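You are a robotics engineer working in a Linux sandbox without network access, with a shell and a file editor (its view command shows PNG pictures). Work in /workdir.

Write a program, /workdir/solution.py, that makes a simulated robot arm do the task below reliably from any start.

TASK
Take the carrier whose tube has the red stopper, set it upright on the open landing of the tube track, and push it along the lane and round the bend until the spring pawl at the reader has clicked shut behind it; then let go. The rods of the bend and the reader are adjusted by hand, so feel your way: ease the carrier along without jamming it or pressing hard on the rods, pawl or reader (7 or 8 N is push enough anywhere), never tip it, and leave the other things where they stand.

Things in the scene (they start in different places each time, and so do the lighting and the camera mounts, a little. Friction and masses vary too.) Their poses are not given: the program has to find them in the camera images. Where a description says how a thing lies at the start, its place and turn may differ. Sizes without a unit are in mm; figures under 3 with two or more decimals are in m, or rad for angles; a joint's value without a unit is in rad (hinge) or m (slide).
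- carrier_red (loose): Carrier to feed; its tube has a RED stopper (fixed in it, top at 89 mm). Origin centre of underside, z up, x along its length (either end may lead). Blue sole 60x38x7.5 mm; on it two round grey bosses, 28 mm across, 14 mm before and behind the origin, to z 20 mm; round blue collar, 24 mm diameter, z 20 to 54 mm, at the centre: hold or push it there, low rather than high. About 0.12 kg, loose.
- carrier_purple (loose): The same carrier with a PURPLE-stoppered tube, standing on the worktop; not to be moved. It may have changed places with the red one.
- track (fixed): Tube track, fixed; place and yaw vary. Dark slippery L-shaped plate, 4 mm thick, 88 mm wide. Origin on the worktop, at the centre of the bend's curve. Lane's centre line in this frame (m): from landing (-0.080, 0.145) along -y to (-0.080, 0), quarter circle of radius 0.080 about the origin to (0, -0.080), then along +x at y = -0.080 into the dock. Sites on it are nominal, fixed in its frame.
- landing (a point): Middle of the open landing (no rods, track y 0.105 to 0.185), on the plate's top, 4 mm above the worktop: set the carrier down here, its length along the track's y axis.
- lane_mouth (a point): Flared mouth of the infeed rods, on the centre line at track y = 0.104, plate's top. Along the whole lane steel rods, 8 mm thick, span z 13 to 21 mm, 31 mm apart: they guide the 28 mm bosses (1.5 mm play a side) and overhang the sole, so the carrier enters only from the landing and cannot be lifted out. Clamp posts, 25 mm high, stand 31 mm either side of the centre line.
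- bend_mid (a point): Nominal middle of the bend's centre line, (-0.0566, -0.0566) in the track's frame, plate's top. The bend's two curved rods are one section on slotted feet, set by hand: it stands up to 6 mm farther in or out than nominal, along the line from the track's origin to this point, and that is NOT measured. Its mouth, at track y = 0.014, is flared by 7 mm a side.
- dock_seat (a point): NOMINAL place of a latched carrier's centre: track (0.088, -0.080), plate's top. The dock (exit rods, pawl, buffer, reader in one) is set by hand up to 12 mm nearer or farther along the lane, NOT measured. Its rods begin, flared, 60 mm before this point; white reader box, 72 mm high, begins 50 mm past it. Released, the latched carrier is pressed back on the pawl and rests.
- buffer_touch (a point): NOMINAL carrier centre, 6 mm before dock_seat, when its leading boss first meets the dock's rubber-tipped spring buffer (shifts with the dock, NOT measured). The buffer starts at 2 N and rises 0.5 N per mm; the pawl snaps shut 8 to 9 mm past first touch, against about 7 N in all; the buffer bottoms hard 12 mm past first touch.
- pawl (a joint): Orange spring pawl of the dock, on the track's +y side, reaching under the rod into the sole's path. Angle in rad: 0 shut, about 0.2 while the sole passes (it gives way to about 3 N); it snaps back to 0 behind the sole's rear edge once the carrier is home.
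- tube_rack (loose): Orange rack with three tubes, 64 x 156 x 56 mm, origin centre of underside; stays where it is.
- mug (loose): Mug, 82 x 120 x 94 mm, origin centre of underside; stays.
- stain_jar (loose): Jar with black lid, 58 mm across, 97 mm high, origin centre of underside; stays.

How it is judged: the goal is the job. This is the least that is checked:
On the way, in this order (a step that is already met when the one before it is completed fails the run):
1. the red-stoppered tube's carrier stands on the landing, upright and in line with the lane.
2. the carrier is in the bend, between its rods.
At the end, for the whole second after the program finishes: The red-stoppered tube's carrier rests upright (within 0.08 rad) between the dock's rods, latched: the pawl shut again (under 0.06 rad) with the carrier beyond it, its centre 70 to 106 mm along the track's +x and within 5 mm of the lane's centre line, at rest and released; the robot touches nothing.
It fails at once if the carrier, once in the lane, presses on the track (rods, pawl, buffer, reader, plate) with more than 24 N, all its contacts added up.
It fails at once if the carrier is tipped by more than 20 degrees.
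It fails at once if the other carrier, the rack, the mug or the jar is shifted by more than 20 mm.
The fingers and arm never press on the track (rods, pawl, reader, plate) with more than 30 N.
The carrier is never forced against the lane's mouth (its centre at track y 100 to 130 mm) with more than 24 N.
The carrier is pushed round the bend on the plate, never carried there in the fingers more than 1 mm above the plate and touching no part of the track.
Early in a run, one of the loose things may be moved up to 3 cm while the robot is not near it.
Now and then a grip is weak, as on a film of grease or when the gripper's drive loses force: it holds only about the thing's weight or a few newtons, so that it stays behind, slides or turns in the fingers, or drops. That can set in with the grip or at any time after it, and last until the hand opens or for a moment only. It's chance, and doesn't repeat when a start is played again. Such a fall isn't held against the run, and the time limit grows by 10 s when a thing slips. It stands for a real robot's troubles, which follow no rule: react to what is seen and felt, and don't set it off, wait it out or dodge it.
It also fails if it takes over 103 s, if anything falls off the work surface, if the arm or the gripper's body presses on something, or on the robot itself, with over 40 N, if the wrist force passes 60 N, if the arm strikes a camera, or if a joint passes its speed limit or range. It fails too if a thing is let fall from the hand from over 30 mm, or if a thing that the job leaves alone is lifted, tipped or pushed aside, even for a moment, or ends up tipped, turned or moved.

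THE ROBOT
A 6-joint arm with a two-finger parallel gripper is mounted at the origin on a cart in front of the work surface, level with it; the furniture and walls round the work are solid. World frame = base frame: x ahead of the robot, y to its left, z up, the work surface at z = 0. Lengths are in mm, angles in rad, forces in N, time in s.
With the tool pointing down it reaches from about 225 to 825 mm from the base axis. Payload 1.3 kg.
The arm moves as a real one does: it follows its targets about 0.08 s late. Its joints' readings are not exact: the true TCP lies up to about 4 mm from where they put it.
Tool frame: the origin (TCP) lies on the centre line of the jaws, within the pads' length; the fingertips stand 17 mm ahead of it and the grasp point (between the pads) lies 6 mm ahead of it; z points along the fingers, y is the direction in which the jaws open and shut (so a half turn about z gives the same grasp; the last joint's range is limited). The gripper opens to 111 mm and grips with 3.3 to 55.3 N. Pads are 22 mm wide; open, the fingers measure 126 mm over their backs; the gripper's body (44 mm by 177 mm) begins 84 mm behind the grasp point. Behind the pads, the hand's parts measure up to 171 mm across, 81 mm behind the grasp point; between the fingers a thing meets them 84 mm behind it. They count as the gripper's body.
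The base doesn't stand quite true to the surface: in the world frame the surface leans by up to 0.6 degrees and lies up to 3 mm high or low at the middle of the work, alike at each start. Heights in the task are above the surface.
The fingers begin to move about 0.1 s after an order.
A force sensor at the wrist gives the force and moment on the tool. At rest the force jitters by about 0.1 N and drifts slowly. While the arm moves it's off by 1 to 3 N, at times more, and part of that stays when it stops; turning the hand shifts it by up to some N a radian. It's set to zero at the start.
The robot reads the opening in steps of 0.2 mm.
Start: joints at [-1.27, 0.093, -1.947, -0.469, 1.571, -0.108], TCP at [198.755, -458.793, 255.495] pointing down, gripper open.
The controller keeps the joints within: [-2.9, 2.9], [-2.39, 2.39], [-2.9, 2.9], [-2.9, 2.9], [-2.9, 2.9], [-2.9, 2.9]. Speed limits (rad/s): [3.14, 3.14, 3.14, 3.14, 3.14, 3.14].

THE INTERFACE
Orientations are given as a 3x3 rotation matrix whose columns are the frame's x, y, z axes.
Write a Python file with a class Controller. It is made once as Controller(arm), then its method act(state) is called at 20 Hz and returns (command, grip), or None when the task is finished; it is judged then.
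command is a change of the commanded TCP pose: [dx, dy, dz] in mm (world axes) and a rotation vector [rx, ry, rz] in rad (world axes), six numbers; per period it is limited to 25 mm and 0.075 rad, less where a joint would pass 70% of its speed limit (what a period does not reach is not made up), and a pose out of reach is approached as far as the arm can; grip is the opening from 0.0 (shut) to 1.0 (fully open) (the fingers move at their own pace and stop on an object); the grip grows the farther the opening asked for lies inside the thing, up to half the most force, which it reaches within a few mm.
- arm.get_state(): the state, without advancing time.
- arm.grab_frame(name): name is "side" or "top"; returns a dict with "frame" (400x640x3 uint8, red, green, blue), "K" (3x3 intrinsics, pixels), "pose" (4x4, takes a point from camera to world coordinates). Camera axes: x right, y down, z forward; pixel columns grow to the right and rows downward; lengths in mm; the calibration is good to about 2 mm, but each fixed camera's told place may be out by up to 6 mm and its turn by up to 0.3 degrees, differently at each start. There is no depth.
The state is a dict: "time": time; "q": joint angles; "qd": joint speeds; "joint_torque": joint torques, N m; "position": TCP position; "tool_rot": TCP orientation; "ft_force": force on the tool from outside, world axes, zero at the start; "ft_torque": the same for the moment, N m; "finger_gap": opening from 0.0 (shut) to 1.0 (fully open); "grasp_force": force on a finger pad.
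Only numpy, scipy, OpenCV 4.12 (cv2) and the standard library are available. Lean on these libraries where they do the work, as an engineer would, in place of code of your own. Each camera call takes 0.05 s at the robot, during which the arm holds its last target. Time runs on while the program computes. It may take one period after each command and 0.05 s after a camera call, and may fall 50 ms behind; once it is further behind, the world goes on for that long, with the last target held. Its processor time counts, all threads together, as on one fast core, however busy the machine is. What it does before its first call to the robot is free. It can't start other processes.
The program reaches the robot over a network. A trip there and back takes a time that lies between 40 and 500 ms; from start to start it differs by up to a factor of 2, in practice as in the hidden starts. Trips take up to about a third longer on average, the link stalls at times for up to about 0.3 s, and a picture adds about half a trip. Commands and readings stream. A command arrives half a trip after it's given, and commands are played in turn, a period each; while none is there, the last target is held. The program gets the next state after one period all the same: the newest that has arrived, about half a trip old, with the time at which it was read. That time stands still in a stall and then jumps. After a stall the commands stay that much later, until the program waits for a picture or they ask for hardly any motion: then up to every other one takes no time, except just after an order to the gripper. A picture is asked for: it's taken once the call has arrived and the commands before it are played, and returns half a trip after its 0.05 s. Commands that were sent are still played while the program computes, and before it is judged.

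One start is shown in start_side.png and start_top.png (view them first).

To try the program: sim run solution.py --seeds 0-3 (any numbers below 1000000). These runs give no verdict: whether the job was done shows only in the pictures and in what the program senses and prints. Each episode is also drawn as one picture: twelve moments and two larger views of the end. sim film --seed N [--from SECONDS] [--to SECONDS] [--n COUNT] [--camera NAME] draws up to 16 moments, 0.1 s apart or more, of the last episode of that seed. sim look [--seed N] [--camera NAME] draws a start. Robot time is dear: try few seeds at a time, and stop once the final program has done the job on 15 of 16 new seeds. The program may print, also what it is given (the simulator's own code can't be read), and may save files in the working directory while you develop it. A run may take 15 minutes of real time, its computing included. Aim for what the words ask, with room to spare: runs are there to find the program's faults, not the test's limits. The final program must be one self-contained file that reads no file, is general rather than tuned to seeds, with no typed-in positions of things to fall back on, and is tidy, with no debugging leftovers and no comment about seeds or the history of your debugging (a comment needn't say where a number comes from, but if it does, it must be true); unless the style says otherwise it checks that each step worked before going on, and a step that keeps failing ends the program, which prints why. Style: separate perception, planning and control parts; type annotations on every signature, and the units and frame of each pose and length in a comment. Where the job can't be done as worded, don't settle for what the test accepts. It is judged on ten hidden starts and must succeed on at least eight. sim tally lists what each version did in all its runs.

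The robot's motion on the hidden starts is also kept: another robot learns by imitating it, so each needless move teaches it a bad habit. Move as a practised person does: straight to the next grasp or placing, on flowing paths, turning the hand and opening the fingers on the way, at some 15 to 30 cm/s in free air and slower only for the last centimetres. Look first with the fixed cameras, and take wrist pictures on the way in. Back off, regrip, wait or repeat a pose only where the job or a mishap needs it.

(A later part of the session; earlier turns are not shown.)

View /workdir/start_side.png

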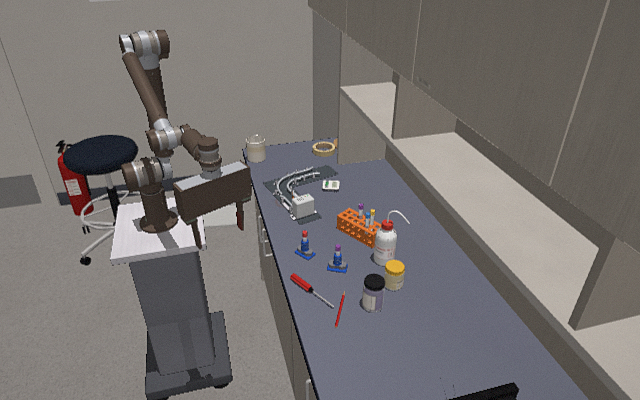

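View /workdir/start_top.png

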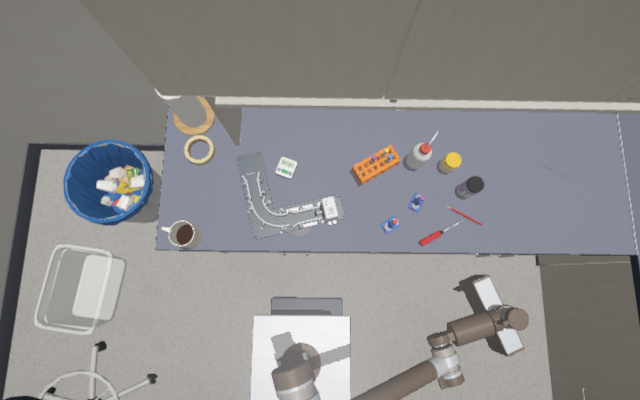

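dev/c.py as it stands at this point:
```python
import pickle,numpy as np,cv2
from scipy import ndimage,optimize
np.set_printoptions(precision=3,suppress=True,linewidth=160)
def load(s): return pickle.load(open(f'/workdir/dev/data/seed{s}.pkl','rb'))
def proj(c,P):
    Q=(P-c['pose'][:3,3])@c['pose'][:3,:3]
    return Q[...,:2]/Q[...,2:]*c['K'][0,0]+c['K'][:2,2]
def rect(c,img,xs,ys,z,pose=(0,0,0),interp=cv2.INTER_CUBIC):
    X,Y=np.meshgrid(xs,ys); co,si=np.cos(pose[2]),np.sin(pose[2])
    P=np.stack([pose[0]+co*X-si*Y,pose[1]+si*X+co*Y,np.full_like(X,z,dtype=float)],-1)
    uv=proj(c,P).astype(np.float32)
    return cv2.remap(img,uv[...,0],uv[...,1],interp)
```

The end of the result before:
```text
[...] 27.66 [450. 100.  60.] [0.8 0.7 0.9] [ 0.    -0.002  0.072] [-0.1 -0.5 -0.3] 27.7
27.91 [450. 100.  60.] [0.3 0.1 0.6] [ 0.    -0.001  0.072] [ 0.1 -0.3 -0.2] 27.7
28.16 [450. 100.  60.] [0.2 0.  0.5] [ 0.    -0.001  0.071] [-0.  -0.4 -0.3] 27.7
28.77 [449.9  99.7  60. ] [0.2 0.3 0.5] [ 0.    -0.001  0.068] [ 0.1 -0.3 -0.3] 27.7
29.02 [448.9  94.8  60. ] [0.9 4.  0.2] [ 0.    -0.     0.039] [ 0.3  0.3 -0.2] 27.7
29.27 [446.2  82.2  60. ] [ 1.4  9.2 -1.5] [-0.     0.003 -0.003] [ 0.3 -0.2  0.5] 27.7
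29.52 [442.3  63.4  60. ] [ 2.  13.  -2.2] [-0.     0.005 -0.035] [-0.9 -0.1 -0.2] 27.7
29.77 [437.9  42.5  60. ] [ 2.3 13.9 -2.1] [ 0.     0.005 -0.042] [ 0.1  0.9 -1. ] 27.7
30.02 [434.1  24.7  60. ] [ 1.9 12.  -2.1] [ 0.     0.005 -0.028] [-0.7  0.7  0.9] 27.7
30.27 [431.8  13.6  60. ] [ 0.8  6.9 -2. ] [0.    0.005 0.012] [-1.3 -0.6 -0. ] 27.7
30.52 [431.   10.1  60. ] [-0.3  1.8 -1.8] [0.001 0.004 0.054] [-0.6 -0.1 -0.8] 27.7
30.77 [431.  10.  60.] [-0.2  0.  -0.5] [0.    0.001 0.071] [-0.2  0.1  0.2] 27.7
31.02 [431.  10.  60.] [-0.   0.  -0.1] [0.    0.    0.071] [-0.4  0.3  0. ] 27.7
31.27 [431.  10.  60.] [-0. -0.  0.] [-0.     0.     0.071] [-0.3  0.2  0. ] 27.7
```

```bash
cd /workdir/dev; python3 - <<'E'
from c import *
log,pics=pickle.load(open('data/p1.pkl','rb'))
for n in('top','side'):
    o=[]
    for d in pics:
        s=d['state'];c=d[n];P=s['position'];R=s['tool_rot'];print(s['q'],s['position'])
        u=proj(c,P+[0,0,60]).round().astype(int)
        im=cv2.copyMakeBorder(c['frame'][...,::-1],100,100,100,100,0)[u[1]+40:u[1]+160,u[0]+40:u[0]+160]
        im=cv2.resize(im,None,fx=4,fy=4,interpolation=cv2.INTER_CUBIC)
        g=s['finger_gap']*55.5
        pts=[(a,b*g,17) for a in(-11,11) for b in(-1,1)]+[(a,b,-78) for a in(-22,22) for b in(-88.5,88.5)]
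        for q in proj(c,P+np.array(pts)@R.T):
            cv2.circle(im,tuple(((q-u+60.5)*4-.5).round().astype(int)),1,(0,255,0),-1)
        o.append(im)
    cv2.imwrite(f'/tmp/{n}.png',np.vstack([np.hstack(o[:4]),np.hstack(o[4:8])]))
E
```

View /tmp/top.png

View /tmp/side.png

```text
[-1.266  0.104 -1.948 -0.459  1.577 -0.108] [ 200.795 -456.08   247.951]
[-0.682  0.311 -2.095 -0.835  1.571  0.48 ] [ 430.069 -279.888  139.995]
[-0.682  0.311 -2.095 -0.835  1.571 -0.833] [ 430.057 -279.901  139.999]
[-0.356  0.668 -2.069 -1.17   1.57   0.861] [ 530.299 -140.043   11.909]
[ 0.21   0.593 -1.611 -0.633  1.571  1.583] [633.982 189.994 139.985]
[ 0.21   0.801 -1.681 -0.915  1.571  1.583] [634.911 190.273  18.903]
[ 0.102  0.431 -2.321 -1.182  1.571  0.63 ] [450.158  99.998  60.501]
[-0.102  0.394 -2.409 -1.233  1.571 -0.3  ] [430.988   9.982  60.003]
[-1.266  0.104 -1.948 -0.459  1.577 -0.108] [ 200.795 -456.08   247.951]
[-0.682  0.311 -2.095 -0.835  1.571  0.48 ] [ 430.069 -279.888  139.995]
[-0.682  0.311 -2.095 -0.835  1.571 -0.833] [ 430.057 -279.901  139.999]
[-0.356  0.668 -2.069 -1.17   1.57   0.861] [ 530.299 -140.043   11.909]
[ 0.21   0.593 -1.611 -0.633  1.571  1.583] [633.982 189.994 139.985]
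[ 0.21   0.801 -1.681 -0.915  1.571  1.583] [634.911 190.273  18.903]
[ 0.102  0.431 -2.321 -1.182  1.571  0.63 ] [450.158  99.998  60.501]
[-0.102  0.394 -2.409 -1.233  1.571 -0.3  ] [430.988   9.982  60.003]
```

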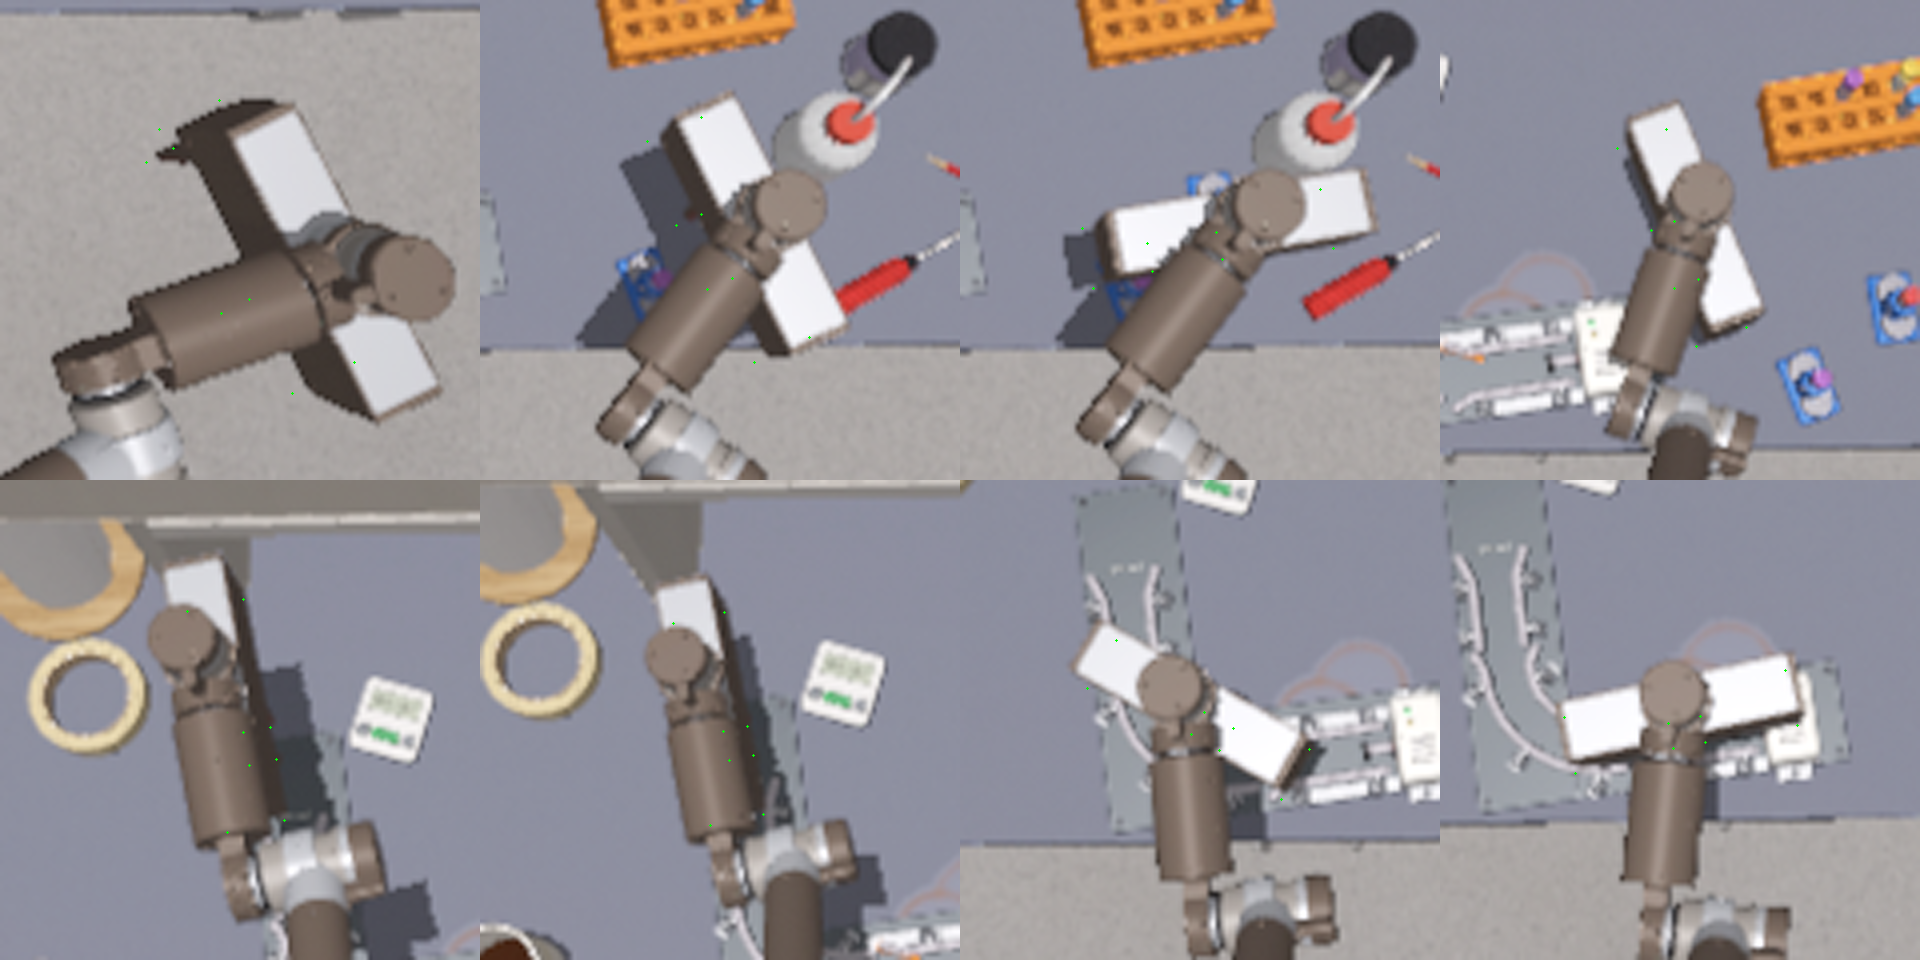

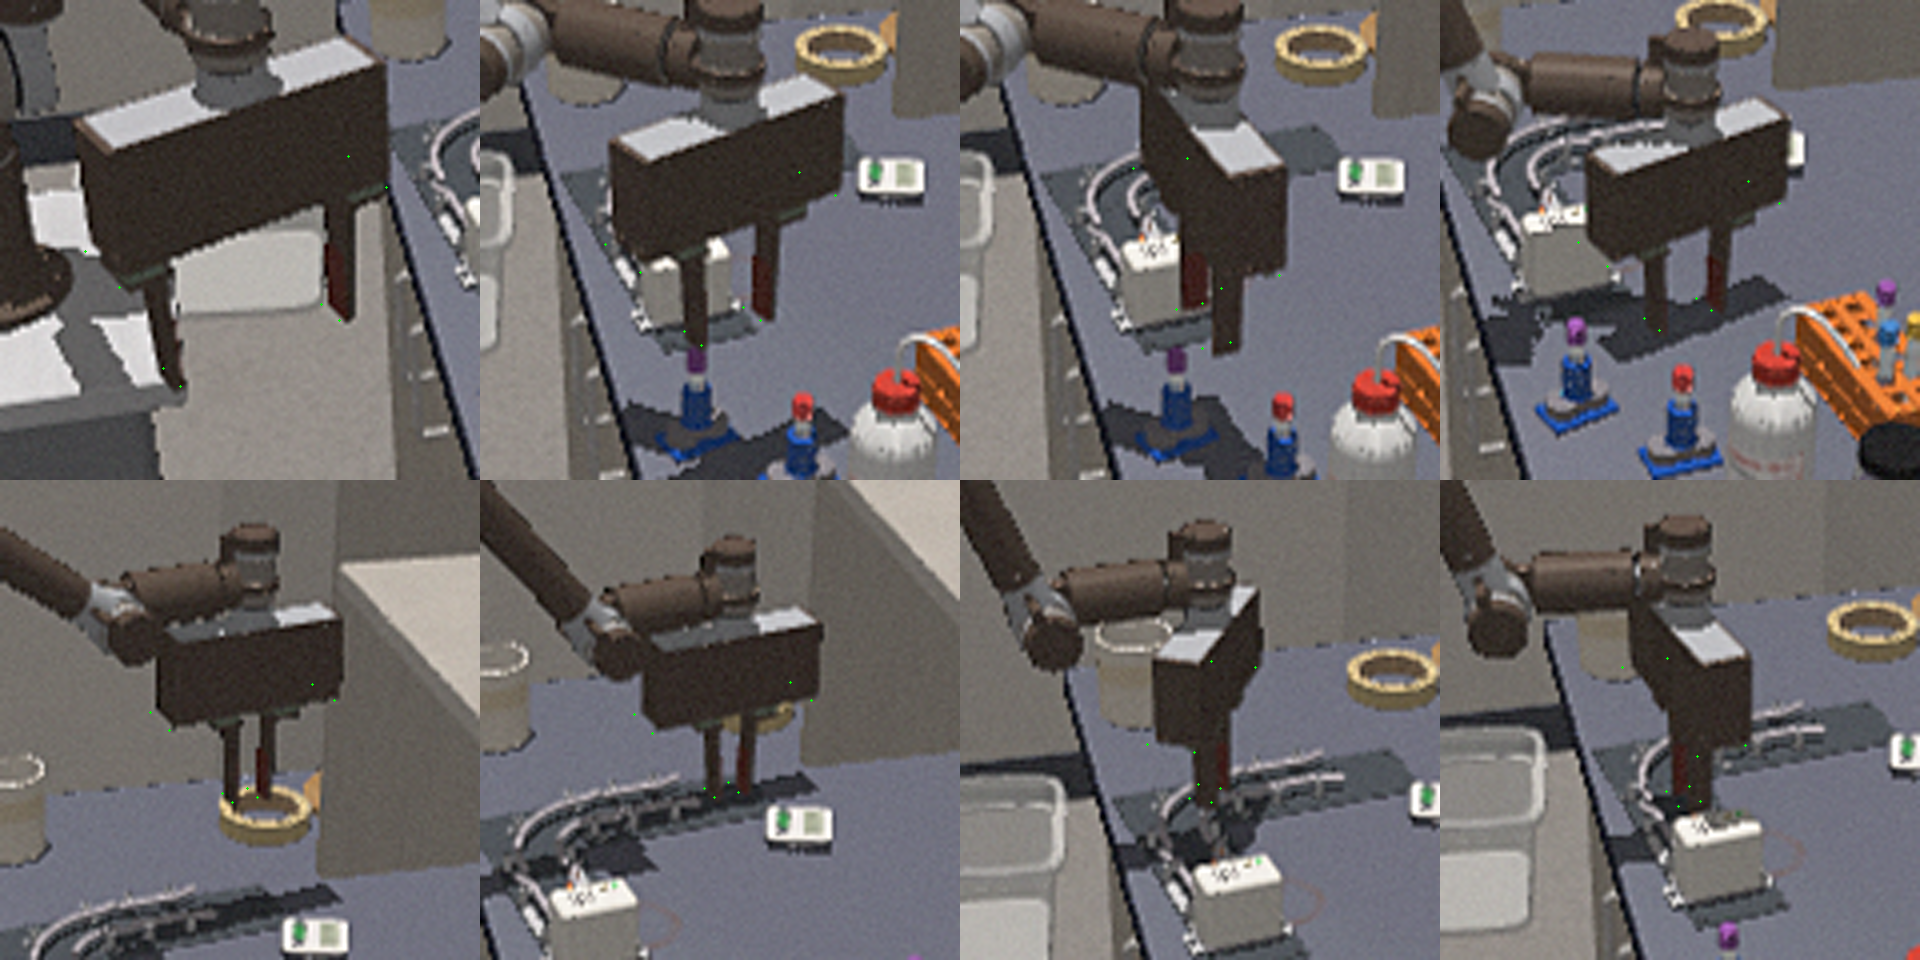

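```bash
cd /workdir/dev; python3 - <<'E'
from c import *
fits=pickle.load(open('fits.pkl','rb'))
o=[]
for s in (0,7,8,9):
    d=load(s);p=fits[s];co,si=np.cos(p[2]),np.sin(p[2])
    L=np.array([p[0]-80*co-145*si,p[1]-80*si+145*co]);print(s,L)
    row=[]
    for n in('top','side'):
        c=d[n];im=rect(c,c['frame'][...,::-1],np.arange(550,900,.75),np.arange(400,50,-.75),-2)
        for a in(-88,88):
          for b in(-22,22):
            q=L+a*np.array([-si,co])+b*np.array([co,si]);cv2.circle(im,(int((q[0]-550)/.75),int((400-q[1])/.75)),3,(0,255,0),-1)
        for k in range(550,900,50):cv2.line(im,(int((k-550)/.75),0),(int((k-550)/.75),10),(0,0,255));cv2.line(im,(0,int((k-550)/.75)),(10,int((k-550)/.75)),(0,0,255))
        row.append(im)
    o.append(np.vstack(row))
cv2.imwrite('/tmp/z.png',np.hstack(o))
log,pics=pickle.load(open('data/p1.pkl','rb'))
def tri(cs,uvs):
    A=np.zeros((3,3));b=np.zeros(3)
    for c,uv in zip(cs,uvs):
        r=c['pose'][:3,:3]@np.linalg.solve(c['K'],[*uv,1]);r/=np.linalg.norm(r);M=np.eye(3)-np.outer(r,r);A+=M;b+=M@c['pose'][:3,3]
    return np.linalg.solve(A,b)
# hand in its own frame
o=[]
for d in pics:
    s=d['state'];row=[]
    c=d['top'];X,Y=np.meshgrid(np.arange(-60,60,.5),np.arange(-120,120,.5))
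    uv=proj(c,s['position']+np.stack([X,Y,X*0-155],-1)@s['tool_rot'].T).astype(np.float32)
    row.append(cv2.remap(c['frame'][...,::-1],uv[...,0],uv[...,1],cv2.INTER_CUBIC))
    c=d['side'];Z,Y=np.meshgrid(np.arange(-200,40,1.),np.arange(-120,120,1.),indexing='ij')
    uv=proj(c,s['position']+np.stack([Y*0+22,Y,Z],-1)@s['tool_rot'].T).astype(np.float32)
    row.append(cv2.remap(c['frame'][...,::-1],uv[...,0],uv[...,1],cv2.INTER_CUBIC))
    o.append(np.vstack(row))
cv2.imwrite('/tmp/h.png',np.hstack(o))
E
```

View /tmp/z.png

View /tmp/h.png

```text
0 [654.119 199.594]
7 [644.764 238.857]
8 [607.397 225.993]
9 [641.907 235.068]
```

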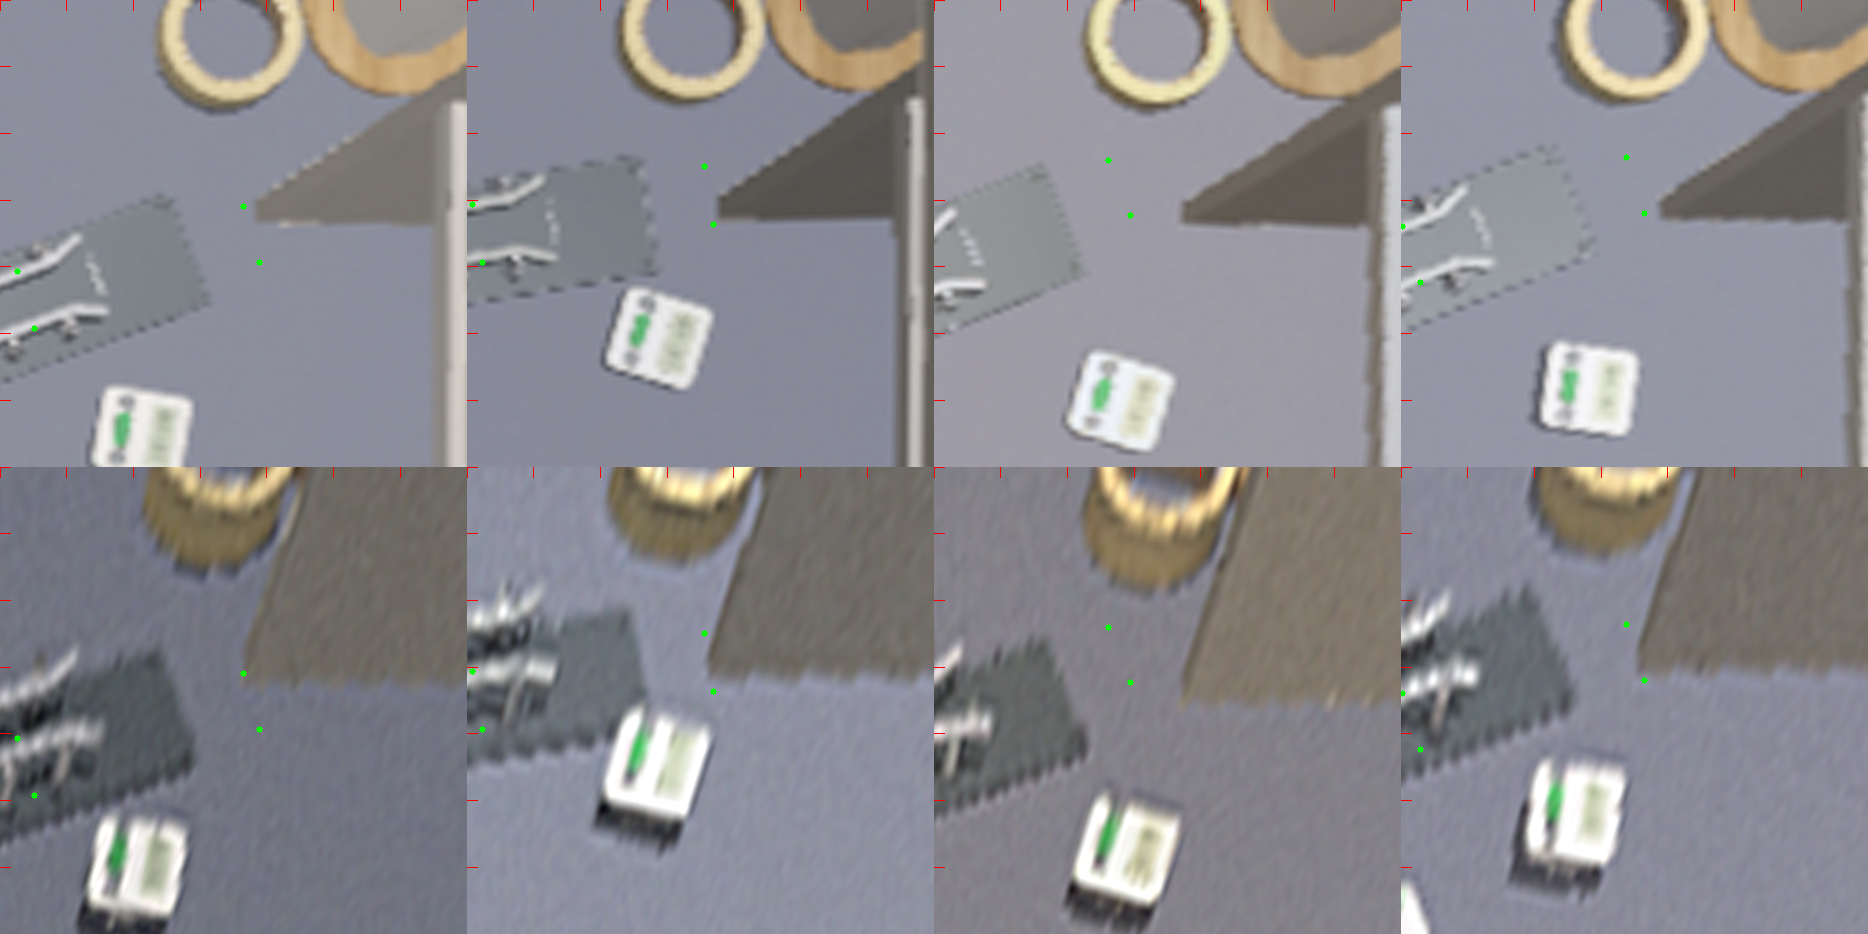

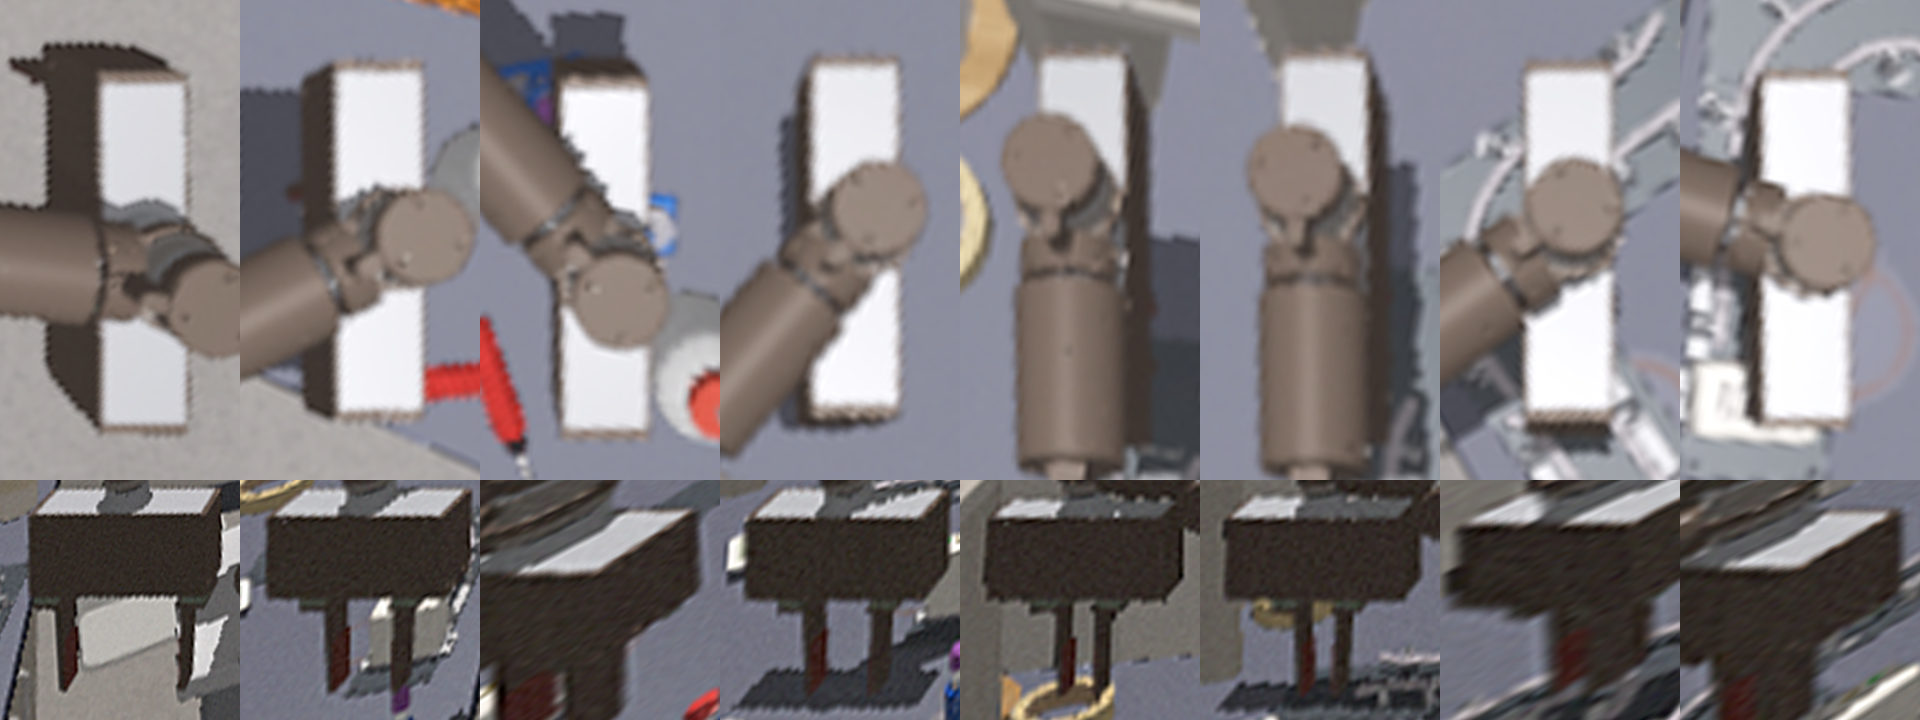

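```bash
cd /workdir/dev; cat > t2.py <<'E'
from c import *
from scipy.spatial.transform import Rotation as Rot
log,pics=pickle.load(open('data/p1.pkl','rb'))
def seg(a,b,n): return np.linspace(a,b,n+2)[1:-1]
def edges(c,s,n,H,w,l,W=22,L=88.5):
    # points, outward 3D direction, polarity
    R=s['tool_rot'];eye=(c['pose'][:3,3]-s['position'])@R;P=[];T=[];O=[]
    def add(a,b,k,o):
        p=seg(a,b,k);P.append(p);T.append(np.tile(np.subtract(b,a)/np.linalg.norm(np.subtract(b,a)),(k,1)));O.append(np.tile(o,(k,1)))
    if n=='top':
        for sx in(-1,1):
            for sy in(-1,1): add((sx*w,sy*45,-H),(sx*w,sy*(l-2),-H),10,(-sx,0,0))
            add((-w+2,sx*l,-H),(w-2,sx*l,-H),14,(0,-sx,0))
    else:
        sx,sy=np.sign(eye[:2])
        for z,o in((-H,-1),(-78,1)):
            add((sx*W,-L,z),(sx*W,L,z),24,(0,0,o)); add((-W,sy*L,z),(W,sy*L,z),8,(0,0,o))
        add((sx*W,-sy*L,-H),(sx*W,-sy*L,-78),16,(sx,-sy,0));add((-sx*W,sy*L,-H),(-sx*W,sy*L,-78),16,(-sx,sy,0))
    P,T,O=[np.vstack(a)@R.T for a in(P,T,O)];P=P+s['position']
    u=proj(c,P);t=proj(c,P+T)-u;nn=t[:,::-1]*[1,-1];nn/=np.linalg.norm(nn,axis=1)[:,None]
    nn*=np.sign(((proj(c,P+O)-u)*nn).sum(1))[:,None]
    return u,nn
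G={}
def grads(i,n):
    if (i,n) not in G:
        g=cv2.GaussianBlur(pics[i][n]['frame'].astype(np.float32).mean(2),(0,0),.7)
        G[i,n]=np.dstack([cv2.Sobel(g,-1,1,0)/8,cv2.Sobel(g,-1,0,1)/8])
    return G[i,n]
def best(i,n,*dims):
    u,nn=edges(pics[i][n],pics[i]['state'],n,*dims);c=np.zeros(2)
    for r,st in((5,.5),(.5,.05)):
        a=np.arange(-r,r+1e-6,st);sh=np.stack(np.meshgrid(a,a),-1).reshape(-1,2)+c
        m=(sh[:,None]+u).astype(np.float32);v=(cv2.remap(grads(i,n),m,None,cv2.INTER_CUBIC)*nn).sum(-1)
        sc=np.sqrt(np.maximum(v,0)+1).mean(1);c=sh[sc.argmax()]
    return c,sc.max()
for H in(158,160,162,164,166): print('side H',H,np.mean([best(i,'side',H,0,0)[1] for i in range(8)]))
for W,L in((21,88.5),(22,88.5),(23,88.5),(22,87),(22,90)): print('side WL',W,L,np.mean([best(i,'side',162,0,0,W,L)[1] for i in range(8)]))
for w in(19,20,21,22): print('w',w,[round(np.mean([best(i,'top',162,w,l)[1] for i in range(8)]),3) for l in(82,83,84,85,86)])
for i in range(8): print(i,pics[i]['state']['position'].round(),best(i,'top',162,20.5,84),best(i,'side',162,0,0))
E
python3 t2.py; python3 - <<'E'
from c import *
o=[]
for s in(1,2,7,11):
    d=load(s);row=[]
    for n in('top','side'):
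        f=d[n]['frame'].astype(int);m=((f[...,2]-f[...,0]>70)&(f[...,2]-f[...,1]>35));m[:,:280]=0;m[:195 if n=='top' else 225]=0
        y,x=np.nonzero(m);cx,cy=int(x.mean()),int(y.mean())-(0 if n=='top' else 6)
        row.append(cv2.resize(d[n]['frame'][cy-28:cy+28,cx-30:cx+30,::-1],None,fx=8,fy=8,interpolation=cv2.INTER_NEAREST))
    o.append(np.vstack(row))
cv2.imwrite('/tmp/z.png',np.hstack(o))
E
```

View /tmp/z.png

```text
side H 158 5.03036826744686
side H 160 5.1359260994308364
side H 162 5.154325130490783
side H 164 5.077938014814006
side H 166 4.917621666217575
side WL 21 88.5 5.153048420520186
side WL 22 88.5 5.154325130490783
side WL 23 88.5 5.106396156033267
side WL 22 87 5.14426256347194
side WL 22 90 5.045222743685285
w 19 [np.float64(5.384), np.float64(5.54), np.float64(5.615), np.float64(5.602), np.float64(5.508)]
w 20 [np.float64(5.564), np.float64(5.72), np.float64(5.794), np.float64(5.779), np.float64(5.683)]
w 21 [np.float64(5.587), np.float64(5.743), np.float64(5.817), np.float64(5.801), np.float64(5.702)]
w 22 [np.float64(5.444), np.float64(5.597), np.float64(5.671), np.float64(5.654), np.float64(5.552)]
0 [ 201. -456.  248.] (array([4.05, 0.3 ]), np.float64(6.093375413738984)) (array([ 1.1 , -2.25]), np.float64(5.729609727526824))
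1 [ 430. -280.  140.] (array([ 2.55, -1.  ]), np.float64(6.66616018067018)) (array([ 1.8, -1.5]), np.float64(5.527370405655776))
2 [ 430. -280.  140.] (array([ 2.35, -1.  ]), np.float64(6.307661380648592)) (array([ 1.5, -1.5]), np.float64(4.720513943645114))
3 [ 530. -140.   12.] (array([ 1.85, -0.85]), np.float64(6.3983462013437356)) (array([ 1.85, -0.95]), np.float64(5.882969742434812))
4 [634. 190. 140.] (array([ 0.6 , -1.65]), np.float64(3.944963185940882)) (array([ 1.5 , -0.65]), np.float64(4.667838932950051))
5 [635. 190.  19.] (array([ 0.7, -1.4]), np.float64(4.125570392620995)) (array([ 1.85, -0.65]), np.float64(4.531194752489124))
6 [450. 100.  61.] (array([ 1.05, -0.9 ]), np.float64(6.370496895480038)) (array([ 1.75, -0.65]), np.float64(5.510543052202299))
7 [431.  10.  60.] (array([ 1.3, -0.8]), np.float64(6.7041416566747)) (array([ 1.55, -0.8 ]), np.float64(4.6645604870222614))
```

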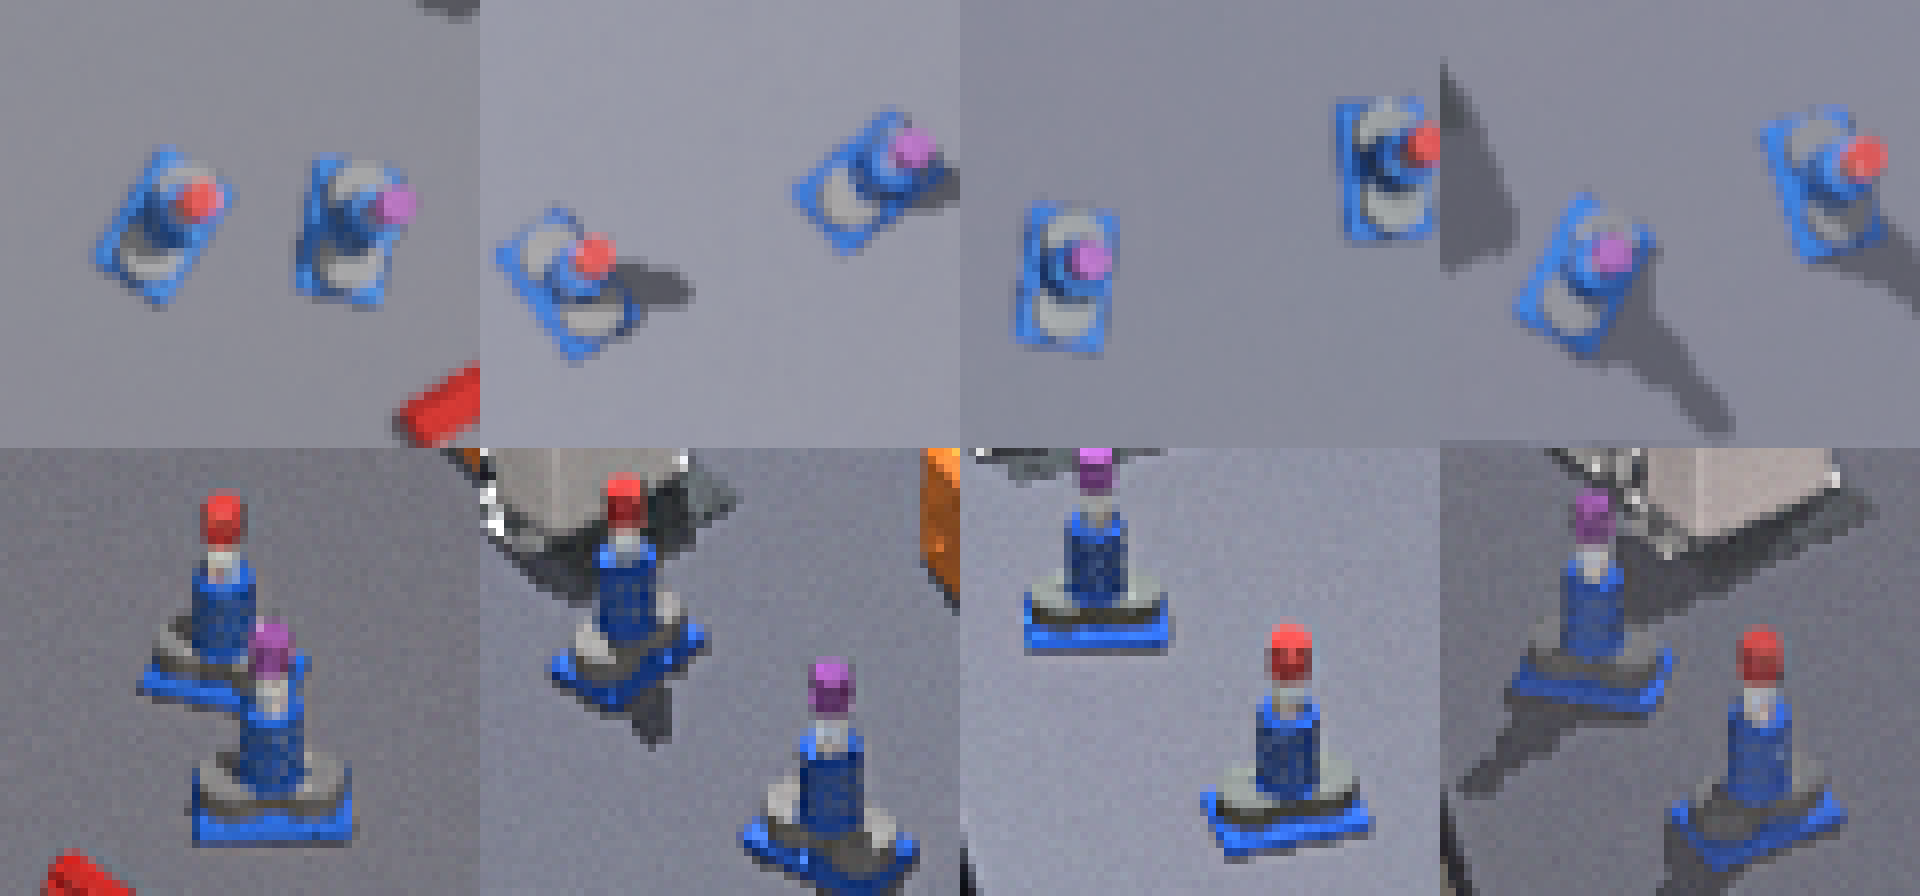

